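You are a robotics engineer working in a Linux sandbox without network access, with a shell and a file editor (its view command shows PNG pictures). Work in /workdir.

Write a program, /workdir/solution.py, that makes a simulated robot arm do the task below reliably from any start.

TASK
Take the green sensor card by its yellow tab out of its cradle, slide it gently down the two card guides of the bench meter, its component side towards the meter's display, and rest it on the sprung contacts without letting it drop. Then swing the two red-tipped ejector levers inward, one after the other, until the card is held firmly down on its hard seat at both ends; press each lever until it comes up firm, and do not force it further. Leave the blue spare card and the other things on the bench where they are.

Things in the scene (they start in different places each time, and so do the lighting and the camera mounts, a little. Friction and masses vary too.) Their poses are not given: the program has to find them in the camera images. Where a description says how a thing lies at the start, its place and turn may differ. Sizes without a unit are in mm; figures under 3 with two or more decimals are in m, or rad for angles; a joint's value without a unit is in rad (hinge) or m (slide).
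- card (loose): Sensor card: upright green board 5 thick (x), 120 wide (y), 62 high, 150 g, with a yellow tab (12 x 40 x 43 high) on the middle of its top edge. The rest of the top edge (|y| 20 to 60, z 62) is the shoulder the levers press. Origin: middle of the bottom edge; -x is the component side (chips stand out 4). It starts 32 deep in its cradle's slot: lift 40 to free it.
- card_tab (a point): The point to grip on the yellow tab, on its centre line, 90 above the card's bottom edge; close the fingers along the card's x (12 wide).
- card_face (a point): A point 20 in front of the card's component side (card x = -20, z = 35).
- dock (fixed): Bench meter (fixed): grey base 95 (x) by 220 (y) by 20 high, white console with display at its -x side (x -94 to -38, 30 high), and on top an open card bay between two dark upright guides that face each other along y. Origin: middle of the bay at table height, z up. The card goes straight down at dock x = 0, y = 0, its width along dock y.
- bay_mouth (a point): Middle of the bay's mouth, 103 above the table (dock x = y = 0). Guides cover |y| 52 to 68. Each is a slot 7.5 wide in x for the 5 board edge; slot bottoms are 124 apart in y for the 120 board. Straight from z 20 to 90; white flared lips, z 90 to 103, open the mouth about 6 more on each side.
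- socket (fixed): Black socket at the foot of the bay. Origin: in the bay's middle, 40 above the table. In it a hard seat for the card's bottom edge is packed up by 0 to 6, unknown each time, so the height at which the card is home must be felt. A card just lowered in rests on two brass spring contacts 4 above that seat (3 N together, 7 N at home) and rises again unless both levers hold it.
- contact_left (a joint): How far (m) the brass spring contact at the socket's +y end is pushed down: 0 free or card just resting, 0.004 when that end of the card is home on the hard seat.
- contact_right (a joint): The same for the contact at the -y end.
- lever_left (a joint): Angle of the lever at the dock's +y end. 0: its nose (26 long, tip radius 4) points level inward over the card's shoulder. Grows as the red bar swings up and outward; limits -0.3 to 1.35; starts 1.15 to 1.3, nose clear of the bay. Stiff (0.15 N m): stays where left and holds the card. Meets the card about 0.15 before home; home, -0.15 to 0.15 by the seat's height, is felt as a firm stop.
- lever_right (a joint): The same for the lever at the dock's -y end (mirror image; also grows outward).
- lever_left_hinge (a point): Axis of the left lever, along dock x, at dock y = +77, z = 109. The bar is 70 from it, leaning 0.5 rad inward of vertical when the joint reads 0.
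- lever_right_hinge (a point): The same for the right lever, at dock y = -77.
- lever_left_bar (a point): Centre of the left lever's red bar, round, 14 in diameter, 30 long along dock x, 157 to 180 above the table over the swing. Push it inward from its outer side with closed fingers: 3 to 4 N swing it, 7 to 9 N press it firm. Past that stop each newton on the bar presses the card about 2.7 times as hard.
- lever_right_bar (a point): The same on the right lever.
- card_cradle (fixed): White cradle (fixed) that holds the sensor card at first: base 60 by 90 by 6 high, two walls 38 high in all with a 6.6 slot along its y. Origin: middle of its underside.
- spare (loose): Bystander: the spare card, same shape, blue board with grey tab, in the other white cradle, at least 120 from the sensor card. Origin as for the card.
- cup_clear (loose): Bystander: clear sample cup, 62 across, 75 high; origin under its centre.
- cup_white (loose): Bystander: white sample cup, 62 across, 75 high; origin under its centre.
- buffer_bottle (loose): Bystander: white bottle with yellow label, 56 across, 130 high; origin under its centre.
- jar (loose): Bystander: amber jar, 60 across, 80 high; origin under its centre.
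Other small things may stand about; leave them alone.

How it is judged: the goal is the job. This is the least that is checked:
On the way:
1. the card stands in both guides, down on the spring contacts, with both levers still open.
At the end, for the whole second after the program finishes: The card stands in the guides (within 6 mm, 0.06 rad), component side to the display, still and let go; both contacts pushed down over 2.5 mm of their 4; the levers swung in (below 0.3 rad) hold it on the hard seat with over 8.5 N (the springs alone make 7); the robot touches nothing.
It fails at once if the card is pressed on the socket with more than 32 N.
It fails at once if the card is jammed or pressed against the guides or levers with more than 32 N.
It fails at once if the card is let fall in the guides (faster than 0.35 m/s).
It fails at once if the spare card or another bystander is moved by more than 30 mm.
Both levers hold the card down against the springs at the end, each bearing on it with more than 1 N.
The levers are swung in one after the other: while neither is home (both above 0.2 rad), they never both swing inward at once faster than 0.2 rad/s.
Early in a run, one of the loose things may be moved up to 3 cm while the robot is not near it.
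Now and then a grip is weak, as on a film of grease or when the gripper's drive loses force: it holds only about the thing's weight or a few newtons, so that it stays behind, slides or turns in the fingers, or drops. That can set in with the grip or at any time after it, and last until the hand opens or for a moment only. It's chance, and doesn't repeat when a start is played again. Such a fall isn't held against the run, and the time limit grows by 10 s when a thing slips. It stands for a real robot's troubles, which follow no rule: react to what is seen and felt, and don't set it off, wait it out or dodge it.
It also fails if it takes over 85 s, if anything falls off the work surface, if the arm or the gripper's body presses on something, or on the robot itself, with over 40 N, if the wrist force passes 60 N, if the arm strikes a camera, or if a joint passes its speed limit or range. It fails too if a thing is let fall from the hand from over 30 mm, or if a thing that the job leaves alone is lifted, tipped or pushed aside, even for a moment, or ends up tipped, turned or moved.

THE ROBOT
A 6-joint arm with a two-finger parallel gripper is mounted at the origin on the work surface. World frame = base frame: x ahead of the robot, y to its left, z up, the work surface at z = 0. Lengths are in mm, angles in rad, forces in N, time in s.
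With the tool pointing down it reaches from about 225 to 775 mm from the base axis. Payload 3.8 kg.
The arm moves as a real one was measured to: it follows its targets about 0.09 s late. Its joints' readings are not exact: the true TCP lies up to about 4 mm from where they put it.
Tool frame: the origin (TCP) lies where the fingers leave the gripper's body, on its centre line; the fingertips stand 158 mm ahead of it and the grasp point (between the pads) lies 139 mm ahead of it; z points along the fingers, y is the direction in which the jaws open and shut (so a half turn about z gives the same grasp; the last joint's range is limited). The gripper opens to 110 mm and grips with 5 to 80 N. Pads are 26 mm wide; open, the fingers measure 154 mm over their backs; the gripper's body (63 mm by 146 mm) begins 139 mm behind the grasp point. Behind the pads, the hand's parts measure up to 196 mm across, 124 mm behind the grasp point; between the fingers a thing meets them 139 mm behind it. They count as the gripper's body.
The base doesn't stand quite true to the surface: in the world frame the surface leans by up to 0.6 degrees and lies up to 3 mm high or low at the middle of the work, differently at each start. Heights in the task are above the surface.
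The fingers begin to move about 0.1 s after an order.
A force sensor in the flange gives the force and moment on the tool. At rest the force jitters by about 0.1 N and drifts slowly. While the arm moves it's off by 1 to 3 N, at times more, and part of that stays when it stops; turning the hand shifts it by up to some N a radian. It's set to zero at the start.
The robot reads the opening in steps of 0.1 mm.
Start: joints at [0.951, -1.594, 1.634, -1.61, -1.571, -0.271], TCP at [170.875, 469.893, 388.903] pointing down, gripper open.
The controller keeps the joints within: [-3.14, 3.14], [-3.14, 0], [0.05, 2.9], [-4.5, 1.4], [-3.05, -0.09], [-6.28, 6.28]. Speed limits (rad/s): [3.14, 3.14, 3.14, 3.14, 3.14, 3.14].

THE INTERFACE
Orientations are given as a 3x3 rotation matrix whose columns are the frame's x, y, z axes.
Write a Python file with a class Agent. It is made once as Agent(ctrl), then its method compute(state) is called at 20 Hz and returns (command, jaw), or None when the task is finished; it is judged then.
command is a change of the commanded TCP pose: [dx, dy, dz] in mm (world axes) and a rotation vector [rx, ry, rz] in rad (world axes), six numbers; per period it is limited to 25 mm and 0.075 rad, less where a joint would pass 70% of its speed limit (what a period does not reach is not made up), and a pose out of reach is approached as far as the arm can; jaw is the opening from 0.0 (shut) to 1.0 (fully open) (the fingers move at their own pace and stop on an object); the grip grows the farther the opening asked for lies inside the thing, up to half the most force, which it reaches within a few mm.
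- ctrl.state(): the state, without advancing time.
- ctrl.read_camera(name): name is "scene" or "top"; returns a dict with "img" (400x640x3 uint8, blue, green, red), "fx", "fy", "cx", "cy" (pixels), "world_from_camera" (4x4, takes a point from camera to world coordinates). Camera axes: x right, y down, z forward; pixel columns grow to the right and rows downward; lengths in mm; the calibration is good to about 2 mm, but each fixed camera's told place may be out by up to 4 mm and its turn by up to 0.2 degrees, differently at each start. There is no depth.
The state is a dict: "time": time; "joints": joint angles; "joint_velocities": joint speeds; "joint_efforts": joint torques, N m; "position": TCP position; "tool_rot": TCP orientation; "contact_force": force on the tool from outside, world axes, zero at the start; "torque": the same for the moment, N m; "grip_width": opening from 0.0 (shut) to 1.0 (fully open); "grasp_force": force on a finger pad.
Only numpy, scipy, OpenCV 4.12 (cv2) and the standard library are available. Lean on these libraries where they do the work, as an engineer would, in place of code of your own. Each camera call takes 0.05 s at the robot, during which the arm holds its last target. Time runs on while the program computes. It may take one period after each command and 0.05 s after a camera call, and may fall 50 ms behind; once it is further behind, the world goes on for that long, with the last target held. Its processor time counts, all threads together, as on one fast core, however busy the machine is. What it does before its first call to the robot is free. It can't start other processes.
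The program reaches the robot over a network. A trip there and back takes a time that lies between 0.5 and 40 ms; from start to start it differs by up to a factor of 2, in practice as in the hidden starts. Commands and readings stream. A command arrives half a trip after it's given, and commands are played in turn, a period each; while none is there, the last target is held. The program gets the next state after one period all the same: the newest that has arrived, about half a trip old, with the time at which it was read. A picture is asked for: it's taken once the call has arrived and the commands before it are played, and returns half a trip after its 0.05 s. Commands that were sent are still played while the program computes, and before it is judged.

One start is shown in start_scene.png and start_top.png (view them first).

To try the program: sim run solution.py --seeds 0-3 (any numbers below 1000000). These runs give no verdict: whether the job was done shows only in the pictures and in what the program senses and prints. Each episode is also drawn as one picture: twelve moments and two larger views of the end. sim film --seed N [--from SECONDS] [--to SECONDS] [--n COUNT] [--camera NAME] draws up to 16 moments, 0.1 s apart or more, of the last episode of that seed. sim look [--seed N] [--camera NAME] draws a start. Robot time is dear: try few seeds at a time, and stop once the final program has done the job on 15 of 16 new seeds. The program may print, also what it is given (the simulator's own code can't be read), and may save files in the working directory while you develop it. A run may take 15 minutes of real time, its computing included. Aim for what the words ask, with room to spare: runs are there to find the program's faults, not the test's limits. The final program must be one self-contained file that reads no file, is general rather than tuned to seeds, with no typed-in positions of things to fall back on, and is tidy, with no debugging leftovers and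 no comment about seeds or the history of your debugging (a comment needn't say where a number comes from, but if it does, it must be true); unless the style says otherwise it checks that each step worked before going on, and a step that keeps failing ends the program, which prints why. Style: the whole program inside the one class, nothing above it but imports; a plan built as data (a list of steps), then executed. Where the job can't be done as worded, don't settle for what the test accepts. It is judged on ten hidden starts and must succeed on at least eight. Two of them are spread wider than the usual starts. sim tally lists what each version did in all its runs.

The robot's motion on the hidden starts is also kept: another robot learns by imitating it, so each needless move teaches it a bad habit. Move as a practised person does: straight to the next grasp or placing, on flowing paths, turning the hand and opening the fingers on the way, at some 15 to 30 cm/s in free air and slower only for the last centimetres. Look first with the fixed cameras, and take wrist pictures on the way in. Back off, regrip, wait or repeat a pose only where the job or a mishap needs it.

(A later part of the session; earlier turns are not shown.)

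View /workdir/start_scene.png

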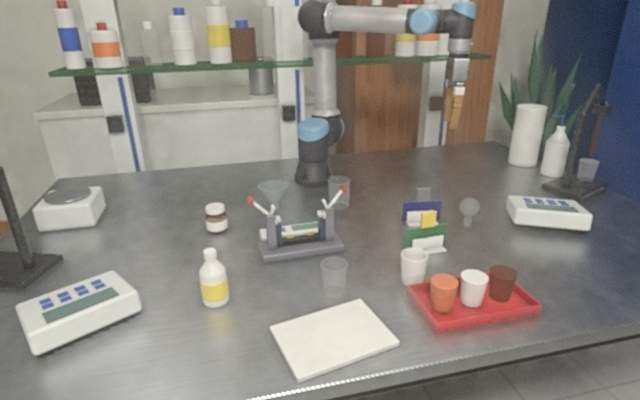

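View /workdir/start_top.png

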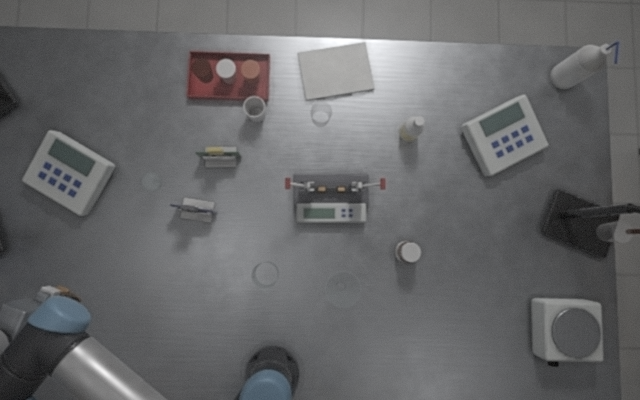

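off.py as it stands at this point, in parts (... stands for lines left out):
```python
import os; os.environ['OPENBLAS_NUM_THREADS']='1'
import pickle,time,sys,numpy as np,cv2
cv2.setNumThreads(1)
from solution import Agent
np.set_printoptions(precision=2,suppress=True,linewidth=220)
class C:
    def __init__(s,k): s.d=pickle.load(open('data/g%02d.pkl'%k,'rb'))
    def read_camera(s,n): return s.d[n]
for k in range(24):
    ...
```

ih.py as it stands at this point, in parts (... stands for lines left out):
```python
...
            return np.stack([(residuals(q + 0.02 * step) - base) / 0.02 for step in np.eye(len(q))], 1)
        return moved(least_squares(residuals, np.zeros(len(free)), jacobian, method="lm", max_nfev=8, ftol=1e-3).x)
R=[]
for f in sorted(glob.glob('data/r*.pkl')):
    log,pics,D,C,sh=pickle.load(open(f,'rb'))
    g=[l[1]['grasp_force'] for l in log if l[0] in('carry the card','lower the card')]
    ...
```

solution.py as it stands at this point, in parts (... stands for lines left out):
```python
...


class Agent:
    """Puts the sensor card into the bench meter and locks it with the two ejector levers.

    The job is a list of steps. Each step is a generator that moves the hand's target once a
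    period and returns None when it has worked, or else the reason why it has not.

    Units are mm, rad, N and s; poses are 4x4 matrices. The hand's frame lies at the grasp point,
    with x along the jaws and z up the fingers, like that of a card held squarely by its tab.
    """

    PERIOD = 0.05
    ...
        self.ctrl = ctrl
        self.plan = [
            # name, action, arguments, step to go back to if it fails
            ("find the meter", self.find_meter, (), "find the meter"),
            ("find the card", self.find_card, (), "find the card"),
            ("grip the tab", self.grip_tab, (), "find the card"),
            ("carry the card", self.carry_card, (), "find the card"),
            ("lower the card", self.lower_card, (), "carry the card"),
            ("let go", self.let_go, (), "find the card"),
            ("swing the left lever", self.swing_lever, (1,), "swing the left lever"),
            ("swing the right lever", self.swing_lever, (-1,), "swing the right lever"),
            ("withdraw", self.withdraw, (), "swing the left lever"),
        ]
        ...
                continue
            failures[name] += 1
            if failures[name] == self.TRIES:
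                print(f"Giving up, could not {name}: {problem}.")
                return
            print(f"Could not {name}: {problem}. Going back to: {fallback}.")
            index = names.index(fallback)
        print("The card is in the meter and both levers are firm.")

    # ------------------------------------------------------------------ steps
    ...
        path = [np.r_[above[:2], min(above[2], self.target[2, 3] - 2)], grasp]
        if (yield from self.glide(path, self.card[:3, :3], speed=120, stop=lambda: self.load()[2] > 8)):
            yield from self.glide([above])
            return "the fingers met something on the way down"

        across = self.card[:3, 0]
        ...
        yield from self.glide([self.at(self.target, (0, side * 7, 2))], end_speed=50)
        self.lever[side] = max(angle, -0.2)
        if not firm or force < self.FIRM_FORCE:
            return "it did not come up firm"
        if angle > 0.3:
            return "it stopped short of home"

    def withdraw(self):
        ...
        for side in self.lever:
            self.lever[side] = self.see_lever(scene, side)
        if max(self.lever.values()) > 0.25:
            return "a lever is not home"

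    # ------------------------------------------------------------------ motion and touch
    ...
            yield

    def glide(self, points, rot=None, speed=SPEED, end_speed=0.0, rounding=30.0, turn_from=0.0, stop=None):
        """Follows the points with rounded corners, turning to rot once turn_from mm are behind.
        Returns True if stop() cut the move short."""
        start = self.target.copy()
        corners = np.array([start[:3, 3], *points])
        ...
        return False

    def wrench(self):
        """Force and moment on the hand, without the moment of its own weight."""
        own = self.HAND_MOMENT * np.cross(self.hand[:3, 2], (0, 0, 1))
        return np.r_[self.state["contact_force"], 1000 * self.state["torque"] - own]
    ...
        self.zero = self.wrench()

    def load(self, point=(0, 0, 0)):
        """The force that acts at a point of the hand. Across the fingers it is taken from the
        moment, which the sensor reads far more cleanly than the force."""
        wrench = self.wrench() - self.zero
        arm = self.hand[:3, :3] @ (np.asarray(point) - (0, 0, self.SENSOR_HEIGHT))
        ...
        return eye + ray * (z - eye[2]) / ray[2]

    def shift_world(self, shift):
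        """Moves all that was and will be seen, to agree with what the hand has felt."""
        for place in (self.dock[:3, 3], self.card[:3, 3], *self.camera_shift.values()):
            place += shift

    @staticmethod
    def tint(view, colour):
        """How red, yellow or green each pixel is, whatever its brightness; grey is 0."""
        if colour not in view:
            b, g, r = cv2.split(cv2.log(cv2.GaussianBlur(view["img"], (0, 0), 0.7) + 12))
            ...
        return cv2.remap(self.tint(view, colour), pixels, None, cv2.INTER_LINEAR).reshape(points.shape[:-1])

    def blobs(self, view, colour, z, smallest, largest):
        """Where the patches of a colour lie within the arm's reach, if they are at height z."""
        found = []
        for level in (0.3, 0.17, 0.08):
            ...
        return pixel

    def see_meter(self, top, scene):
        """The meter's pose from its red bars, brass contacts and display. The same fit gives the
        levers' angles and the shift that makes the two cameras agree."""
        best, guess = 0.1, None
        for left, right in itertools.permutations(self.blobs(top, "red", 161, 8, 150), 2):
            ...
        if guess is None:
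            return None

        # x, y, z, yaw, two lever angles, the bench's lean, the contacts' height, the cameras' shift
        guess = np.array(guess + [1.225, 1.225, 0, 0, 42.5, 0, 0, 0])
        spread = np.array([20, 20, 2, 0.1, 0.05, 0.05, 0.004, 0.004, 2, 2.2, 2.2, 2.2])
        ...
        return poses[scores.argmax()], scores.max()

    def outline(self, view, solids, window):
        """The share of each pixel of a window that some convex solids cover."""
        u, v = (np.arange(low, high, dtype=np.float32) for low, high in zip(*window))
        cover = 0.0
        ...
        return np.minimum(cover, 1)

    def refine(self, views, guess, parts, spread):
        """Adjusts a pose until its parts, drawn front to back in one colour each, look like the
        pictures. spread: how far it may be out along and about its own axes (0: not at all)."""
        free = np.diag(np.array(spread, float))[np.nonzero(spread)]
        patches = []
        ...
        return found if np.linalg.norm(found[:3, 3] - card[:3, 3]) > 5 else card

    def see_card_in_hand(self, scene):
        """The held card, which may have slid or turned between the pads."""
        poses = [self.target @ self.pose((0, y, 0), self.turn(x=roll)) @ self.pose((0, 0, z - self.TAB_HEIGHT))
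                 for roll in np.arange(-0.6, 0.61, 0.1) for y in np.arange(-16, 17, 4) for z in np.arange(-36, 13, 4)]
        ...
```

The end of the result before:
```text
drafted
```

```bash
cd /workdir; cat > solution.py <<'E'
import itertools

import cv2
import numpy as np
from scipy.optimize import least_squares
from scipy.spatial.transform import Rotation


class Agent:
    """Puts the sensor card into the bench meter and locks it with the two ejector levers.

    The job is a list of steps. Each step is a generator that moves the hand's target once a
    period and returns None when it has worked, or else the reason why it has not.

    Units are mm, rad, N and s; poses are 4x4 matrices. The hand's frame lies at the grasp point,
    with x along the jaws and z up the fingers, like that of a card held squarely by its tab.
    """

    PERIOD = 0.05
    TRIES = 4

    # Robot
    TOOL_IN_HAND = np.array([[0.0, -1, 0], [-1, 0, 0], [0, 0, -1]])
    TCP_HEIGHT, SENSOR_HEIGHT = 139.0, 287.0    # above the grasp point
    HAND_MOMENT = 2500.0                        # N mm, of the hand's weight about the sensor when held level
    JAW_RANGE, JAW_OPEN = 110.0, 38.0
    PAD_HALF_WIDTH = 13.0
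    SOUND_GRIP = 35.0                           # least force on a pad when nothing is wrong
    SPEED, ACCELERATION, TURN_RATE = 280.0, 800.0, 1.0

    # Card and meter; heights are above the bench
    TAB_HEIGHT, CRADLE_FLOOR = 90.0, 6.0
    HINGE_Y, HINGE_Z, LEVER_LENGTH, LEVER_LEAN, NOSE_LENGTH, BAR_RADIUS = 77.0, 109.0, 70.0, 0.5, 26.0, 7.0
    REST_LOW, REST_HIGH = 44.0, 50.0            # the card's bottom edge on the unpressed contacts
    CARRY_HEIGHT, HOVER_HEIGHT = 205.0, 160.0   # the same edge over the levers and over the mouth
    OVER_TAB, OVER_BARS = 192.0, 220.0          # the grasp point, fingers clear of the resting card and of the bars
    KNEE_FORCE, FIRM_FORCE = 4.8, 7.5           # on a bar: more than the springs give; firm

    def __init__(self, ctrl):
        self.ctrl = ctrl
        self.plan = [
            # name, action, arguments, step to go back to if it fails, skipped once the card rests in the bay
            ("find the meter", self.find_meter, (), "find the meter", False),
            ("find the card", self.find_card, (), "find the card", False),
            ("reach the tab", self.reach_tab, (), "find the card", True),
            ("grip the tab", self.grip_tab, (), "grip the tab", True),
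            ("carry the card", self.carry_card, (), "find the card", True),
            ("lower the card", self.lower_card, (), "carry the card", True),
            ("let the card go", self.let_go, (), "find the card", True),
            ("leave the tab", self.leave_tab, (), "leave the tab", False),
            ("swing the left lever", self.swing_lever, (1,), "swing the left lever", False),
            ("swing the right lever", self.swing_lever, (-1,), "swing the right lever", False),
            ("finish", self.withdraw, (), "swing the left lever", False),
        ]
        self.run = self.execute()

        # What the cameras see of the card, as lists of convex solids in its frame
        self.tab = [self.box((-6, 6), (-20, 20), (62, 105))]
        self.brass = [self.box((-3, 3), (y - 12, y + 12), (0, 6)) for y in (-28, 28)]
        self.board = [self.box((-2.5, 2.5), (-60, 60), (0, 62))]
        self.board_in_bay = [self.box((-2.5, 2.5), (-51, 51), (0, 62))]
        self.board_in_cradle = [self.box((-2.5, 2.5), y, z) for y, z in
                                (((-60, 60), (32, 62)), ((-60, -45), (0, 32)), ((45, 60), (0, 32)))]

        self.camera_shift = {"scene": np.zeros(3), "top": np.zeros(3)}
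        self.views = None
        self.dock = self.cradle = self.card = self.card_in_hand = None
        self.card_rests = False
        self.lever = {}
        self.state = self.hand = self.target = None
        self.jaw, self.speed = self.JAW_RANGE, 0.0
        self.zero = np.zeros(6)

    def compute(self, state):
        self.state = state
        rot = state["tool_rot"] @ self.TOOL_IN_HAND
        self.hand = self.pose(state["position"] - self.TCP_HEIGHT * rot[:, 2], rot)
        if self.target is None:
            self.target = self.hand.copy()
        before = self.target.copy()
        try:
            next(self.run)
        except StopIteration:
            return None
        tcp = (0, 0, self.TCP_HEIGHT)
        shift = self.at(self.target, tcp) - self.at(before, tcp)
        return np.r_[shift, self.turn_between(before, self.target)], self.jaw / self.JAW_RANGE

    def execute(self):
        names = [step[0] for step in self.plan]
        failures = dict.fromkeys(names, 0)
        index = 0
        while index < len(self.plan):
            name, action, arguments, fallback, handles_card = self.plan[index]
            problem = None if handles_card and self.card_rests else (yield from action(*arguments))
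            if problem is None:
                index += 1
                continue
            failures[name] += 1
            if failures[name] == self.TRIES:
                print(f"Giving up, could not {name}: {problem}.")
                return
            print(f"Could not {name}: {problem}. Going back to: {fallback}.")
            index = names.index(fallback)
        print("The card is in the meter and both levers are firm.")

    # ------------------------------------------------------------------ steps

    def find_meter(self):
        self.views = [self.look("top"), self.look("scene")]
        self.dock = self.see_meter(*self.views)
        if self.dock is None:
            yield from self.hold(0.3)
            return "there is no pair of red bars with a display beside it"

    def find_card(self):
        """Searches the whole bench at first; after a mishap, the cradle and the bay."""
        if self.cradle is None:
            self.card = self.cradle = self.see_card(*(self.views or [self.look("top"), self.look("scene")]))
            self.views = None
        else:
            self.jaw = self.JAW_OPEN
            yield from self.hold(0.35)
            scene = self.look("scene")
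            self.card = self.see_card_again(scene)
            self.card_rests = self.rests(scene, self.card)
        if self.card is None:
            return "it stands neither in a cradle nor in the bay"

    def reach_tab(self):
        """Goes to the tab, with a second look on the way in case the card has been moved."""
        self.jaw = self.JAW_OPEN
        grasp = self.grasp()
        if np.linalg.norm(self.target[:2, 3] - grasp[:2, 3]) > 40:
            above = grasp[:3, 3] + (0, 0, 55)
            over = np.r_[above[:2], max(above[2] + 20, self.dock[2, 3] + self.OVER_BARS)]
            yield from self.glide([over, above], grasp[:3, :3], end_speed=40, rounding=120)
            self.card = self.see_card_again(self.look("scene"))
            if self.card is None:
                return "the card is no longer there"
            grasp = self.grasp()
        above = np.r_[grasp[:2, 3], min(grasp[2, 3] + 45, self.target[2, 3])]
        self.zero = np.r_[self.state["contact_force"], 0, 0, 0]
        if (yield from self.glide([above, grasp[:3, 3]], grasp[:3, :3], speed=120, stop=lambda: self.load()[2] > 8)):
            yield from self.glide([grasp[:3, 3] + (0, 0, 55)])
            return "the fingers met something on the way down"

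    def grip_tab(self):
        """Closes the fingers while the hand gives way to the tab, which also shows how far the
        cameras and the arm disagree across the card."""
        across, periods_shut = self.card[:3, 0], 0
        self.jaw = 25.0
        for _ in range(60):
            yield
            force = self.load()
            periods_shut += self.jaw == 0
            if periods_shut > 4 and abs(force @ across) < 2.5:
                break
            if abs(force @ across) < 4:
                self.jaw = self.jaw - 2 if self.jaw > 13 else 0.0
            self.give_way(force, [across])
        if self.holding():
            if self.state["grasp_force"] < self.SOUND_GRIP:
                self.jaw = 25.0
                yield from self.hold(0.2)
                return "the grip is weak"
            self.note('felt', (self.target - self.grasp())[:3, 3] @ across)
            self.shift_world(across * ((self.target - self.grasp())[:3, 3] @ across))
        self.card_in_hand = np.linalg.inv(self.grasp()) @ self.card

    def carry_card(self):
        """Brings the card over the bay, the right way round, and sees how it sits in the hand."""
        for _ in range(2):
            hover = self.hand_for(self.HOVER_HEIGHT)
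            path = [hover[:3, 3]]
            if np.linalg.norm(self.target[:2, 3] - hover[:2, 3]) > 60:
                over = self.hand_for(self.CARRY_HEIGHT)[:3, 3]
                path = [np.r_[self.target[:2, 3], over[2]], over, *path]
            if (yield from self.glide(path, hover[:3, :3], rounding=70, turn_from=70, stop=lambda: not self.holding())):
                return "it is not between the fingers"
            yield from self.hold(0.15)
            scene = self.look("scene")
            card = self.see_card_in_hand(scene)
            if card is None:
                return "it cannot be seen in the hand"
            self.card_in_hand = np.linalg.inv(self.target) @ card
            if self.faces_display(scene, card):
                return None
            self.card_in_hand = self.card_in_hand @ self.pose((0, 0, 0), self.turn(z=np.pi))
        return "its two sides cannot be told apart"

    def lower_card(self):
        """Slides the card down, giving way to the guides, until the contacts push back."""
        self.zero = self.wrench()
        entry = self.hand_for(self.HOVER_HEIGHT - 17)
        yield from self.glide([entry[:3, 3]], entry[:3, :3], speed=70, end_speed=55)
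        upward, top_speed = [self.load()[2]] * 8, 55.0
        while self.holding():
            height = self.in_dock(self.target @ self.card_in_hand)[2, 3]
            force = self.load(self.at(self.card_in_hand, (0, 0, 10)))
            sideways = np.hypot(*force[:2])
            if height < self.REST_LOW - 8 or sideways > 15:
                break
            upward.append(force[2])
            free = np.median(upward[-22:-4])
            if np.mean(upward[-2:]) > free + 3:
                # The reading is rough while the arm moves, so a touch counts only if it lasts at rest.
                self.target[2, 3] = max(self.target[2, 3], self.hand[2, 3] - 1.8)
                at_rest = []
                for _ in range(5):
                    yield
                    at_rest.append(self.load()[2])
                if np.mean(at_rest[2:]) > free + 2.2:
                    break
            if self.state["grasp_force"] < self.SOUND_GRIP:
                top_speed = 18.0    # the card may have slid down, and would meet the contacts early
            speed = np.interp(height, [self.REST_HIGH + 2, self.REST_HIGH + 6, 104, 112], [12, 28, 28, 55])
            self.target[2, 3] -= min(speed, top_speed) * np.interp(sideways, [3, 10], [1, 0.2]) * self.PERIOD
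            self.give_way(force, self.dock[:3, :2].T)
            yield
        self.speed = 0.0
        self.note('down', (self.in_dock(self.target @ self.card_in_hand))[:3, 3])
        if self.holding():
            scene = self.look("scene")
            if not self.rests(scene, self.see_card_in_bay(scene)):
                return "it caught on the way down"

    def let_go(self):
        """Eases the grip, so that the springs lift the card gently."""
        for opening in (9, 10.5, 12, 14, 22, 28, 28):
            self.jaw = opening
            yield
        scene = self.look("scene")
        self.card = self.see_card_in_bay(scene)
        self.card_rests = self.rests(scene, self.card)
        if not self.card_rests:
            return "it does not rest on the contacts"

    def leave_tab(self):
        clear = self.dock[2, 3] + self.OVER_TAB
        if self.target[2, 3] < clear:
            yield from self.glide([np.r_[self.target[:2, 3], clear]], end_speed=150)
        if self.holding():
            yield from self.hold(0.2)
            return "the fingers did not open"

    def swing_lever(self, side):
        """Pushes a bar round its hinge: briskly at first, slowly near home, and from the moment
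        the card meets its seat only as far as it takes to make the lever firm."""
        angle, gap = self.lever[side], 8.0
        home = (self.in_dock(self.card)[2, 3] - (self.REST_LOW + self.REST_HIGH) / 2) / self.NOSE_LENGTH
        slow = np.clip(home, -0.1, 0.15) + 0.14

        def pace():
            return np.interp(angle, [slow, slow + 0.36], [10, 85])

        start, outside = self.lever_pose(side, angle, gap), self.lever_pose(side, angle, 2 * gap)[:3, 3]
        height = self.dock[2, 3] + self.OVER_BARS
        path = [np.r_[self.at(self.target, (0, 0, 20))[:2], height], np.r_[outside[:2], height], outside, start[:3, 3]]
        self.jaw = 0.0
        yield from self.glide(path, start[:3, :3], end_speed=min(pace(), 60), rounding=35, turn_from=25)

        self.zero = np.zeros(6)
        seated = firm = False
        while angle > -0.4 and not firm:
            force = self.bar_force(side)
            if seated:
                firm = force > self.FIRM_FORCE
                self.speed = 0.0 if firm else np.clip(1.5 * (self.FIRM_FORCE + 0.5 - force), 1.5, 6)
            elif force > (self.KNEE_FORCE if angle < 0.5 else 12):
                seated = True
                self.note('knee', home, angle)
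                yield from self.hold(0.1)
            else:
                self.speed = min(self.speed + 15, pace())
            if gap > 0:
                gap -= self.speed * self.PERIOD
            else:
                angle -= self.speed * self.PERIOD / self.LEVER_LENGTH
            self.target = self.lever_pose(side, angle, gap)
            yield

        self.speed = 0.0
        self.note('firm', self.bar_force(side), angle)
        yield from self.glide([self.lever_pose(side, angle, gap + 7)[:3, 3] + (0, 0, 2)], end_speed=50)
        if not firm or angle > 0.3:
            yield from self.hold(0.2)
            self.lever[side] = self.see_lever(self.look("scene"), side)
            return "it stopped short of home" if firm else "it did not come up firm"

    def withdraw(self):
        up = self.at(self.target, (0, 0, 30))
        yield from self.glide([up, np.r_[up[:2], self.dock[2, 3] + self.OVER_BARS + 40]],
                              self.either_way(self.dock[:3, :3]), turn_from=20)
        yield from self.hold(0.1)
        scene = self.look("scene")
        self.lever = {side: self.see_lever(scene, side) for side in self.lever}
        if max(self.lever.values()) > 0.25:
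            return "a lever is not home"

    # ------------------------------------------------------------------ motion and touch

    def hold(self, seconds):
        self.speed = 0.0
        for _ in range(round(seconds / self.PERIOD)):
            yield

    def glide(self, points, rot=None, speed=SPEED, end_speed=0.0, rounding=30.0, turn_from=0.0, stop=None):
        """Follows the points with rounded corners, turning to rot once turn_from mm are behind.
        Returns True if stop() cut the move short."""
        start = self.target.copy()
        corners = np.array([start[:3, 3], *points])
        legs = np.diff(corners, axis=0)
        lengths = np.linalg.norm(legs, axis=1) + 1e-9
        room = lengths / 2
        room[[0, -1]] *= 1.9
        curve, t = [corners[:1]], np.linspace(0, 1, 40)[:, None]
        for i in range(1, len(legs)):
            back, ahead = (legs[j] / lengths[j] * min(rounding, room[j]) for j in (i - 1, i))
            curve.append(corners[i] - back * (1 - t) ** 2 + ahead * t ** 2)
        curve = np.vstack(curve + [corners[-1:]])
        along = np.r_[0, np.cumsum(np.linalg.norm(np.diff(curve, axis=0), axis=1) + 1e-6)]
        s = np.linspace(0, along[-1], max(int(along[-1] / 2), 20))
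        path = np.stack([np.interp(s, along, axis) for axis in curve.T], 1)

        turn = np.zeros(3) if rot is None else self.turn_between(start, rot)
        first = min(turn_from, s[-1] / 3)
        share = np.clip((s - first) / (0.9 * (s[-1] - first)), 0, 1)
        share = share ** 2 * (3 - 2 * share)

        bend = np.linalg.norm(np.gradient(np.gradient(path, s, axis=0), s, axis=0), axis=1)
        limit = np.minimum(speed, np.sqrt(1.5 * self.ACCELERATION / (bend + 1e-9)))
        limit = np.minimum(limit, self.TURN_RATE / (np.linalg.norm(turn) * np.gradient(share, s) + 1e-9))
        limit[0], limit[-1] = min(self.speed, limit[0]), min(end_speed, limit[-1])
        v = np.sqrt((limit ** 2 + 2 * self.ACCELERATION * np.abs(s[:, None] - s)).min(axis=1))
        times = np.r_[0, np.cumsum(2 * np.diff(s) / (v[1:] + v[:-1]))]

        for now in np.linspace(0, times[-1], int(np.ceil(times[-1] / self.PERIOD)) + 1)[1:]:
            if stop is not None and stop():
                self.speed = 0.0
                return True
            self.target = self.pose([np.interp(now, times, axis) for axis in path.T],
                                    self.turn(*turn * np.interp(now, times, share)) @ start[:3, :3])
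            yield
        self.speed = v[-1]
        return False

    def wrench(self):
        """Force and moment on the hand, without the moment of its own weight."""
        own = self.HAND_MOMENT * np.cross(self.hand[:3, 2], (0, 0, 1))
        return np.r_[self.state["contact_force"], 1000 * self.state["torque"] - own]

    def load(self, point=(0, 0, 0)):
        """The force that acts at a point of the hand. Across the fingers it is taken from the
        moment, which the sensor reads far more cleanly than the force."""
        wrench = self.wrench() - self.zero
        arm = self.hand[:3, :3] @ (np.asarray(point) - (0, 0, self.SENSOR_HEIGHT))
        return (np.cross(wrench[3:], arm) + arm * (wrench[:3] @ arm)) / (arm @ arm)

    def bar_force(self, side):
        outward = side * np.sign(self.hand[:3, 1] @ self.dock[:3, 1])
        return outward * self.load((0, -outward * self.PAD_HALF_WIDTH, -5)) @ self.hand[:3, 1]

    def give_way(self, force, axes):
        """Moves along the axes with the force, at 1 mm/s for each newton beyond the sensor's noise."""
        for axis in axes:
            push = np.clip(force @ axis, -15, 15)
            self.target[:3, 3] += axis * (push - np.clip(push, -0.3, 0.3)) * self.PERIOD

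    def holding(self):
        return 7 < self.state["grip_width"] * self.JAW_RANGE < 15

    def either_way(self, rot):
        """The nearer of the two turns of the hand that put the fingers in the same place."""
        return rot if rot[:, 0] @ self.target[:3, 0] >= 0 else rot @ self.turn(z=np.pi)

    def grasp(self):
        return self.pose(self.at(self.card, (0, 0, self.TAB_HEIGHT)), self.either_way(self.card[:3, :3]))

    def hand_for(self, height):
        """The hand's pose that puts the held card upright over the middle of the bay."""
        return self.dock @ self.pose((0, 0, height)) @ np.linalg.inv(self.card_in_hand)

    def lever_pose(self, side, angle, gap):
        """The hand's pose with the side of the shut fingers a gap away from a bar. The fingers lean
        over with the lever, so that they push along its swing and their tips stay clear of its arm."""
        rot = self.dock[:3, :3] @ self.turn(x=side * np.interp(angle, [0.25, 1.25], [self.LEVER_LEAN, -0.3]))
        offset = rot @ (0, side * (self.BAR_RADIUS + self.PAD_HALF_WIDTH + gap), 5)
        return self.pose(self.at(self.dock, self.bar_centre(side, angle)) + offset, self.either_way(rot))

    # ------------------------------------------------------------------ what is where

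    def see_meter(self, top, scene):
        """The meter's pose from its red bars, brass contacts and display. The same fit gives the
        levers' angles and the shift that makes the two cameras agree."""
        best, guess = 0.1, None
        for left, right in itertools.permutations(self.blobs(top, "red", 161, 8, 150), 2):
            across = left - right
            if 225 < np.linalg.norm(across) < 270:
                origin, yaw = (left + right) / 2 * (1, 1, 0), np.arctan2(-across[0], across[1])
                display = self.at(self.pose(origin, self.turn(z=yaw)), [(-68, y, 30) for y in (5, 35, 65)])
                score = self.tint_at(top, "green", display).min()
                if score > best:
                    best, guess = score, [*origin, yaw]
        if guess is None:
            return None

        # x, y, z, yaw, two lever angles, the bench's lean, the contacts' height, the cameras' shift
        guess = np.array(guess + [1.225, 1.225, 0, 0, 42.5, 0, 0, 0])
        spread = np.array([20, 20, 2, 0.1, 0.05, 0.05, 0.004, 0.004, 2, 2.2, 2.2, 2.2])

        def marks(p):
            dock = self.pose(p[:3], self.turn(p[6], p[7]) @ self.turn(z=p[3]))
            points = self.at(dock, [self.bar_centre(1, p[4]), self.bar_centre(-1, p[5]),
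                                    (0, 28, p[8]), (0, -28, p[8]), (-68, 35, 30.5)])
            return np.vstack([self.project(top, points - p[9:]), self.project(scene, points[:4] + p[9:])])

        kinds = ([(top, "red", 7)] * 2 + [(top, "yellow", 7)] * 2 + [(top, "green", 21)]
                 + [(scene, "red", 7)] * 2 + [(scene, "yellow", 6)] * 2)
        seen = np.array([self.centroid(view, colour, pixel, reach)
                         for (view, colour, reach), pixel in zip(kinds, marks(guess))])
        noise = np.array([0.2, 0.2, 0.25, 0.25, 0.2, 0.3, 0.3, 0.4, 0.4])[:, None]

        def residuals(q):
            error = (marks(guess + q * spread) - seen) / noise
            return np.r_[q, (error / (1 + (error / 4) ** 2) ** 0.35).ravel()]

        p = guess + least_squares(residuals, np.zeros(len(guess))).x * spread
        if np.median(np.abs(marks(p) - seen)) > 0.6:
            return None
        self.lever = {1: p[4], -1: p[5]}
        self.camera_shift = {"top": p[9:], "scene": -p[9:]}
        return self.pose(p[:3], self.turn(z=p[3]))

    def see_lever(self, scene, side):
        angles = np.arange(-0.3, 1.36, 0.02)
        red = self.tint_at(scene, "red", self.at(self.dock, [self.bar_centre(side, a) for a in angles]))
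        return np.average(angles, weights=np.maximum(red - 0.7 * red.max(), 1e-9))

    def see_card(self, top, scene):
        """The card upright in its cradle, anywhere on the bench. Which side has the components
        is settled later, when it is held in full view."""
        floor = self.dock[2, 3] + self.CRADLE_FLOOR
        tabs = self.blobs(top, "yellow", floor + 90, 10, 300) + self.blobs(scene, "yellow", floor + 82, 30, 600)
        turns = [self.turn(z=yaw) for yaw in np.arange(-np.pi / 2, np.pi / 2, 0.07)]
        poses = [self.pose((*tab[:2], floor), rot) for tab in tabs for rot in turns]
        card = self.match([top, scene], poses, lowest=38, least=0.45) if poses else None
        if card is None:
            return None
        return self.refine([top, scene], card, [self.tab, self.board_in_cradle], (10, 10, 3, 0, 0, 0.2))

    def see_card_again(self, scene):
        """The card at or near its first place, or else in the bay."""
        poses = [self.cradle @ self.pose((x, y, 0)) for x in np.arange(-36, 37, 4) for y in np.arange(-36, 37, 3)]
        card = self.match([scene], poses, lowest=38, least=0.45)
        if card is None:
            return self.see_card_in_bay(scene)
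        card = self.refine([scene], card, [self.tab, self.board_in_cradle], (6, 6, 0, 0, 0, 0))
        self.note("near", (np.linalg.inv(self.cradle) @ card)[:3, 3])
        # Two cameras place it better than one, as long as it has not moved.
        return card if np.linalg.norm(card[:3, 3] - self.cradle[:3, 3]) > 5 else self.cradle

    def see_card_in_hand(self, scene):
        """The held card, which may have slid or turned between the pads."""
        hand = self.pose(self.target[:3, 3], self.target[:3, :3] @ np.diag(np.sign(np.diag(self.card_in_hand)[:3])))
        turned = [hand @ self.pose((0, y, 0), self.turn(x=roll))
                  for roll in np.arange(-0.8, 0.81, 0.08) for y in np.arange(-18, 19, 3)]
        slid = [self.pose((0, 0, z - self.TAB_HEIGHT)) for z in np.arange(-36, 31, 4)]
        card = self.match([scene], (np.array(turned)[:, None] @ slid).reshape(-1, 4, 4), lowest=10, least=0.55)
        if card is None:
            return None
        card = self.refine([scene], card, [self.brass, self.tab, self.board], (0, 10, 10, 0.2, 0, 0))
        rel = np.linalg.inv(self.target) @ card
        self.note("in hand", rel[:3, 3], rel[2, 1])
        return card

    def see_card_in_bay(self, scene):
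        poses = [self.dock @ self.pose((0, y, z), self.turn(x=roll))
                 for y in np.arange(-9, 10, 3) for z in np.arange(38, 150, 3) for roll in np.arange(-0.3, 0.31, 0.1)]
        card = self.match([scene], poses, lowest=10, least=0.55)
        if card is None:
            return None
        card = self.refine([scene], card, [self.brass, self.tab, self.board_in_bay], (0, 3, 6, 0.05, 0, 0))
        self.note("bay", self.in_dock(card)[:3, 3], self.in_dock(card)[2, 1])
        return card

    def faces_display(self, scene, card):
        """Whether the component side, known by the gaps its chips leave in the green, is towards the display."""
        face = [(0, y, z) for y in np.linspace(-42, 42, 15) for z in np.linspace(18, 50, 7)]
        green = self.tint_at(scene, "green", self.at(card, face))
        chips_in_view = np.mean(green < 0.55 * np.percentile(green, 85)) > 0.15
        self.note("chips", np.mean(green < 0.55 * np.percentile(green, 85)))
        return chips_in_view == (self.dock[:3, 0] @ (scene["eye"] - card[:3, 3]) < 0)

    def rests(self, scene, card):
        """Whether a card that was seen stands level on the contacts, the right way round."""
        if card is None:
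            return False
        inside = self.in_dock(card)
        return (np.hypot(*inside[:2, 3]) < 15 and inside[2, 3] < self.REST_HIGH + 5 and abs(inside[2, 1]) < 0.1
                and self.faces_display(scene, card))

    def shift_world(self, shift):
        """Moves all that was and will be seen, to agree with what the hand has felt."""
        self.dock, self.cradle, self.card = (self.pose(shift) @ pose for pose in (self.dock, self.cradle, self.card))
        self.camera_shift = {name: old + shift for name, old in self.camera_shift.items()}

    # ------------------------------------------------------------------ pictures

    def look(self, name):
        """Takes a picture and balances its colours on the grey bench."""
        shot = self.ctrl.read_camera(name)
        img = shot["img"].astype(np.float32)
        bench = img[100:330:6, 120:520:6].reshape(-1, 3) + 1
        img /= np.median(bench / bench.mean(1, keepdims=True), axis=0)
        lens = np.array([[shot["fx"], 0, shot["cx"]], [0, shot["fy"], shot["cy"]], [0, 0, 1]])
        mount = np.array(shot["world_from_camera"], float)
        return {"name": name, "img": img, "matrix": lens @ mount[:3, :3].T, "eye": mount[:3, 3]}

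    def project(self, view, points):
        h = (points - view["eye"] - self.camera_shift[view["name"]]) @ view["matrix"].T
        return h[..., :2] / h[..., 2:]

    def unproject(self, view, pixel, z):
        eye = view["eye"] + self.camera_shift[view["name"]]
        ray = np.linalg.solve(view["matrix"], [*pixel, 1])
        return eye + ray * (z - eye[2]) / ray[2]

    @staticmethod
    def tint(view, colour):
        """How red, yellow or green each pixel is, whatever its brightness; grey is 0."""
        if colour not in view:
            b, g, r = cv2.split(cv2.log(cv2.GaussianBlur(view["img"], (0, 0), 0.7) + 12))
            view["red"] = r - np.maximum(g, b) - np.abs(g - b)
            view["yellow"] = np.minimum(r, g) - b - np.abs(r - g) / 2
            view["green"] = 1.6 * (g - (np.maximum(r, b) + r) / 2)
        return view[colour]

    def tint_at(self, view, colour, points):
        pixels = self.project(view, points).astype(np.float32).reshape(-1, points.shape[-2], 2)
        return cv2.remap(self.tint(view, colour), pixels, None, cv2.INTER_LINEAR).reshape(points.shape[:-1])

    def blobs(self, view, colour, z, smallest, largest):
        """Where the patches of a colour lie within the arm's reach, if they are at height z."""
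        found = []
        for level in (0.3, 0.17, 0.08):
            _, _, stats, centres = cv2.connectedComponentsWithStats((self.tint(view, colour) > level).astype(np.uint8))
            for centre in centres[(stats[:, 4] >= smallest) & (stats[:, 4] <= largest)]:
                point = self.unproject(view, centre, z)
                if 200 < np.hypot(*point[:2]) < 900 and all(np.linalg.norm(point - other) > 10 for other in found):
                    found.append(point)
        return found

    @staticmethod
    def centroid(view, colour, pixel, reach):
        for _ in range(3):
            b, g, r = cv2.split(cv2.getRectSubPix(view["img"], (2 * reach + 1,) * 2, tuple(map(float, pixel))))
            amount = {"red": r - (g + b) / 2, "yellow": (r + g) / 2 - b, "green": g - (r + b) / 2}[colour]
            amount = cv2.GaussianBlur(amount - np.median(amount), (0, 0), 0.8)
            m = cv2.moments(np.clip(amount / (amount.max() + 1e-6) - 0.3, 0, 0.3))
            pixel = pixel + np.array([m["m10"], m["m01"]]) / (m["m00"] + 1e-9) - reach
        return pixel

    def match(self, views, poses, lowest, least):
        """The card's pose that best puts green on the board above `lowest`, none around it and
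        yellow on the tab; None if it scores less than `least` of 1."""
        inside = [(0, y, z) for y in np.linspace(-55, 55, 9) for z in np.linspace(lowest, 57, 3)]
        around = [(0, y, z) for y in (-66, 66) for z in np.linspace(lowest, 57, 3)]
        around += [(0, y, z) for y in (-55, -30, 30, 55) for z in (lowest - 16, 68)]
        tab = [(0, y, z) for y in (-15, 0, 15) for z in (68, 83, 98)]
        poses = np.array(poses)

        def share(colour, points):
            placed = np.array(points, float) @ poses[:, :3, :3].transpose(0, 2, 1) + poses[:, None, :3, 3]
            return np.mean([np.clip(self.tint_at(view, colour, placed) / 0.17, 0, 1).mean(1) for view in views], 0)

        scores = 0.75 * (share("green", inside) - 0.7 * share("green", around)) + 0.25 * share("yellow", tab)
        self.note("score", scores.max())
        return poses[scores.argmax()] if scores.max() >= least else None

    def outline(self, view, solids, window):
        """The share of each pixel of a window that some convex solids cover."""
        u, v = (np.arange(low, high, dtype=np.float32) for low, high in zip(*window))
        cover = 0.0
        for solid in solids:
            hull = cv2.convexHull(self.project(view, solid).astype(np.float32))[:, 0]
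            edge = np.roll(hull, -1, axis=0) - hull
            edge /= np.linalg.norm(edge, axis=1, keepdims=True) + 1e-9
            outside = (edge[:, 1:] * (u - hull[:, :1]))[:, None, :] - (edge[:, :1] * (v - hull[:, 1:]))[:, :, None]
            cover = cover + np.clip(0.5 - outside.max(0), 0, 1)
        return np.minimum(cover, 1)

    def cut_out(self, view, solids):
        """A window round some solids, its chroma, and the chroma of what lies behind them."""
        pixels = self.project(view, np.vstack(solids))
        size = np.array(view["img"].shape[1::-1])
        low = np.clip(pixels.min(0) - 8, 0, size - 9).astype(int)
        high = np.clip(pixels.max(0) + 9, low + 9, size).astype(int)
        b, g, r = cv2.split(view["img"][low[1]:high[1], low[0]:high[0]])
        seen = np.dstack([r - g, 0.7 * ((r + g) / 2 - b)])
        beside = (cv2.GaussianBlur(self.outline(view, solids, (low, high)), (0, 0), 2) < 0.07).astype(np.float32)
        weight = cv2.GaussianBlur(beside, (0, 0), 2.5)[..., None] + 1e-6
        behind = cv2.GaussianBlur(seen * beside[..., None], (0, 0), 2.5) / weight
        contrast = np.percentile(np.linalg.norm(seen - behind, axis=2), 93) + 1
        return (low, high), seen.reshape(-1, 2) / contrast, behind.reshape(-1, 2) / contrast

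    def refine(self, views, guess, parts, spread):
        """Adjusts a pose until its parts, drawn front to back in one colour each, look like the
        pictures. spread: how far it may be out along and about its own axes (0: not at all)."""
        free = np.diag(np.array(spread, float))[np.nonzero(spread)]
        patches = [self.cut_out(view, [self.at(guess, solid) for part in parts for solid in part]) for view in views]

        def moved(q):
            change = q @ free
            return guess @ self.pose(change[:3], self.turn(*change[3:]))

        def residuals(q):
            pose, out = moved(q), [q]
            for view, (window, seen, behind) in zip(views, patches):
                uncovered, layers = 1.0, []
                for part in parts:
                    cover = self.outline(view, [self.at(pose, solid) for solid in part], window) * uncovered
                    uncovered = uncovered - cover
                    layers.append(cv2.GaussianBlur(cover, (0, 0), 1.6).ravel())
                layers = np.stack(layers, 1)
                rest = seen - behind * (1 - layers.sum(1, keepdims=True))
                error = layers @ np.linalg.lstsq(layers, rest, rcond=None)[0] - rest
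                error /= (1 + (error ** 2).sum(1, keepdims=True) / 0.25 ** 2) ** 0.4
                out.append(error.ravel() / 0.3)
            return np.concatenate(out)

        def jacobian(q):
            base = residuals(q)
            return np.stack([(residuals(q + 0.02 * step) - base) / 0.02 for step in np.eye(len(q))], 1)

        return moved(least_squares(residuals, np.zeros(len(free)), jacobian, method="lm", max_nfev=8, ftol=1e-3).x)

    def note(self, *a):
        pass

    # ------------------------------------------------------------------ geometry

    @staticmethod
    def box(xs, ys, zs):
        return np.array(list(itertools.product(xs, ys, zs)), float)

    @staticmethod
    def turn(x=0.0, y=0.0, z=0.0):
        return Rotation.from_rotvec([x, y, z]).as_matrix()

    @staticmethod
    def turn_between(start, end):
        return Rotation.from_matrix(end[:3, :3] @ start[:3, :3].T).as_rotvec()

    @staticmethod
    def pose(origin, rot=np.eye(3)):
        pose = np.eye(4)
        pose[:3, :3], pose[:3, 3] = rot, origin
        return pose

    @staticmethod
    def at(pose, points):
        return np.asarray(points, float) @ pose[:3, :3].T + pose[:3, 3]

    def in_dock(self, pose):
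        return np.linalg.inv(self.dock) @ pose

    def bar_centre(self, side, angle):
        lean = angle - self.LEVER_LEAN
        return np.array([0, side * (self.HINGE_Y + self.LEVER_LENGTH * np.sin(lean)),
                         self.HINGE_Z + self.LEVER_LENGTH * np.cos(lean)])
E
cat > off.py <<'E'
import os; os.environ['OPENBLAS_NUM_THREADS']='1'
import pickle,time,sys,glob,numpy as np,cv2
cv2.setNumThreads(1)
from solution import Agent
np.set_printoptions(precision=2,suppress=True,linewidth=220)
class C:
    def __init__(s,d): s.d=d
    def read_camera(s,n): return s.d[n]
N=lambda *x:print(x[0][:2],*[np.round(y,3) for y in x[1:]],end=' | ')
for k in range(24):
    a=Agent(C(pickle.load(open('data/g%02d.pkl'%k,'rb')))); a.note=N
    t0=time.process_time(); t=a.look('top'); s=a.look('scene'); a.dock=a.see_meter(t,s); c=a.cradle=a.see_card(t,s); t1=time.process_time(); a.see_card_again(a.look('scene')); t2=time.process_time(); a.see_card_in_bay(s)
    print(k,'%.2f %.2f'%(t1-t0,t2-t1),c[:3,3],'%.3f'%np.arctan2(c[1,0],c[0,0]))
for f in sorted(glob.glob('data/r*.pkl')):
    log,pics,D,Cc,sh=pickle.load(open(f,'rb'))
    step,n,st,c=[p for p in pics if p[0]=='carry the card'][-1]
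    a=Agent(C({'scene':c})); a.note=N; a.dock=D; a.camera_shift=sh; a.target=[l[2] for l in log if l[1]['time']<st['time']][-1]; a.card_in_hand=np.eye(4)
    t0=time.process_time(); s=a.look('scene'); a.faces_display(s,a.see_card_in_hand(s)); t1=time.process_time()
    a.cradle=a.pose(Cc[:3,3],Cc[:3,:3]) if np.linalg.norm((Cc-D)[:2,3])>50 else None
    if a.cradle is not None: a.see_card_again(s)
    a.ctrl=C({'scene':[p for p in pics if p[0].startswith('let')][-1][3]});t2=time.process_time(); s=a.look('scene'); print(a.rests(s,a.see_card_in_bay(s)),'%.2f %.2f'%(t1-t0,time.process_time()-t2))
log,pics,D,Cc,sh=pickle.load(open('data/e00.pkl','rb'))
for tag,st,s,t in pics:
    if tag in('turn','carry'):
        a=Agent(C({'scene':s})); a.note=N; a.dock=D; a.camera_shift={k:-v for k,v in sh.items()}; a.target=a.pose(st['position']+139*st['tool_rot'][:,2],st['tool_rot']@a.TOOL_IN_HAND); a.card_in_hand=np.eye(4)
        s=a.look('scene'); print(tag,a.faces_display(s,a.see_card_in_hand(s)))
E
python3 off.py
```

```text
sc 0.587 | sc 0.902 | ne [ 0.17 -0.9   0.  ] | sc 0.143 | 0 0.13 0.04 [549.29 201.89   3.18] -0.149
sc 0.574 | sc 0.794 | ne [-0.06 -0.9   0.  ] | sc 0.105 | 1 0.10 0.02 [637.18 161.05  14.61] -0.303
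sc 0.584 | sc 0.79 | ne [-0.27 -0.21  0.  ] | sc 0.151 | 2 0.11 0.04 [619.23 122.4    7.45] 0.034
sc 0.568 | sc 0.843 | ne [-0.09 -0.65  0.  ] | sc 0.103 | 3 0.09 0.03 [627.33 211.71  11.56] -0.202
sc 0.59 | sc 0.829 | ne [ 0.19 -0.67  0.  ] | sc 0.18 | 4 0.09 0.03 [519.97 248.21  10.03] -0.095
sc 0.578 | sc 0.867 | ne [ 0.4  -0.75  0.  ] | sc 0.126 | 5 0.12 0.03 [464.4  295.64  10.03] 0.055
sc 0.573 | sc 0.785 | ne [ 0.28 -0.64  0.  ] | sc 0.08 | 6 0.10 0.04 [593.4  124.01   7.49] 0.197
sc 0.554 | sc 0.824 | ne [-0.48  0.2   0.  ] | sc 0.113 | 7 0.14 0.03 [420.96 305.07  10.38] -0.224
sc 0.565 | sc 0.833 | ne [ 0.72 -0.85  0.  ] | sc 0.17 | 8 0.15 0.04 [607.32 177.73   4.96] -0.094
sc 0.553 | sc 0.896 | ne [ 0.3  -0.74  0.  ] | sc 0.177 | 9 0.14 0.03 [638.14 167.72   7.77] -0.634
sc 0.597 | sc 0.846 | ne [ 0.34 -0.84  0.  ] | sc 0.067 | 10 0.11 0.05 [583.67 201.5    4.68] 0.060
sc 0.491 | sc 0.641 | ne [ 0.26 -1.76  0.  ] | sc 0.103 | 11 0.10 0.04 [571.73 307.69   9.44] 0.201
sc 0.525 | sc 0.848 | ne [ 0.72 -1.12  0.  ] | sc 0.097 | 12 0.12 0.03 [483.97 322.47   3.5 ] -0.015
sc 0.502 | sc 0.832 | ne [ 1.04 -2.82  0.  ] | sc 0.112 | 13 0.10 0.04 [576.31 332.72   8.01] 0.120
sc 0.498 | sc 0.657 | ne [-0.6  -0.12  0.  ] | sc 0.165 | 14 0.13 0.04 [572.52 296.14   7.17] -0.303
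sc 0.569 | sc 0.826 | ne [ 0.19 -0.07  0.  ] | sc 0.122 | 15 0.11 0.03 [542.35 254.73   8.51] 0.015
sc 0.549 | sc 0.827 | ne [ 1.38 -3.8   0.  ] | sc 0.152 | 16 0.12 0.03 [498.65 228.94   7.17] 0.278
sc 0.597 | sc 0.87 | ne [-0.18 -1.12  0.  ] | sc 0.142 | 17 0.10 0.04 [473.1  209.81   8.15] 0.164
sc 0.545 | sc 0.864 | ne [ 0.25 -0.58  0.  ] | sc 0.106 | 18 0.09 0.03 [502.75 221.6   10.24] -0.106
sc 0.447 | 
Traceback (most recent call last):
  File "/workdir/off.py", line 12, in <module>
    t0=time.process_time(); t=a.look('top'); s=a.look('scene'); a.dock=a.see_meter(t,s); c=a.cradle=a.see_card(t,s); t1=time.process_time(); a.see_card_again(a.look('scene')); t2=time.process_time(); a.see_card_in_bay(s)
                                                                                                                                             ~~~~~~~~~~~~~~~~^^^^^^^^^^^^^^^^^
  File "/workdir/solution.py", line 454, in see_card_again
    poses = [self.cradle @ self.pose((x, y, 0)) for x in np.arange(-36, 37, 4) for y in np.arange(-36, 37, 3)]
             ~~~~~~~~~~~~^~~~~~~~~~~~~~~~~~~~~~
ValueError: matmul: Input operand 0 does not have enough dimensions (has 0, gufunc core with signature (n?,k),(k,m?)->(n?,m?) requires 1)
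```

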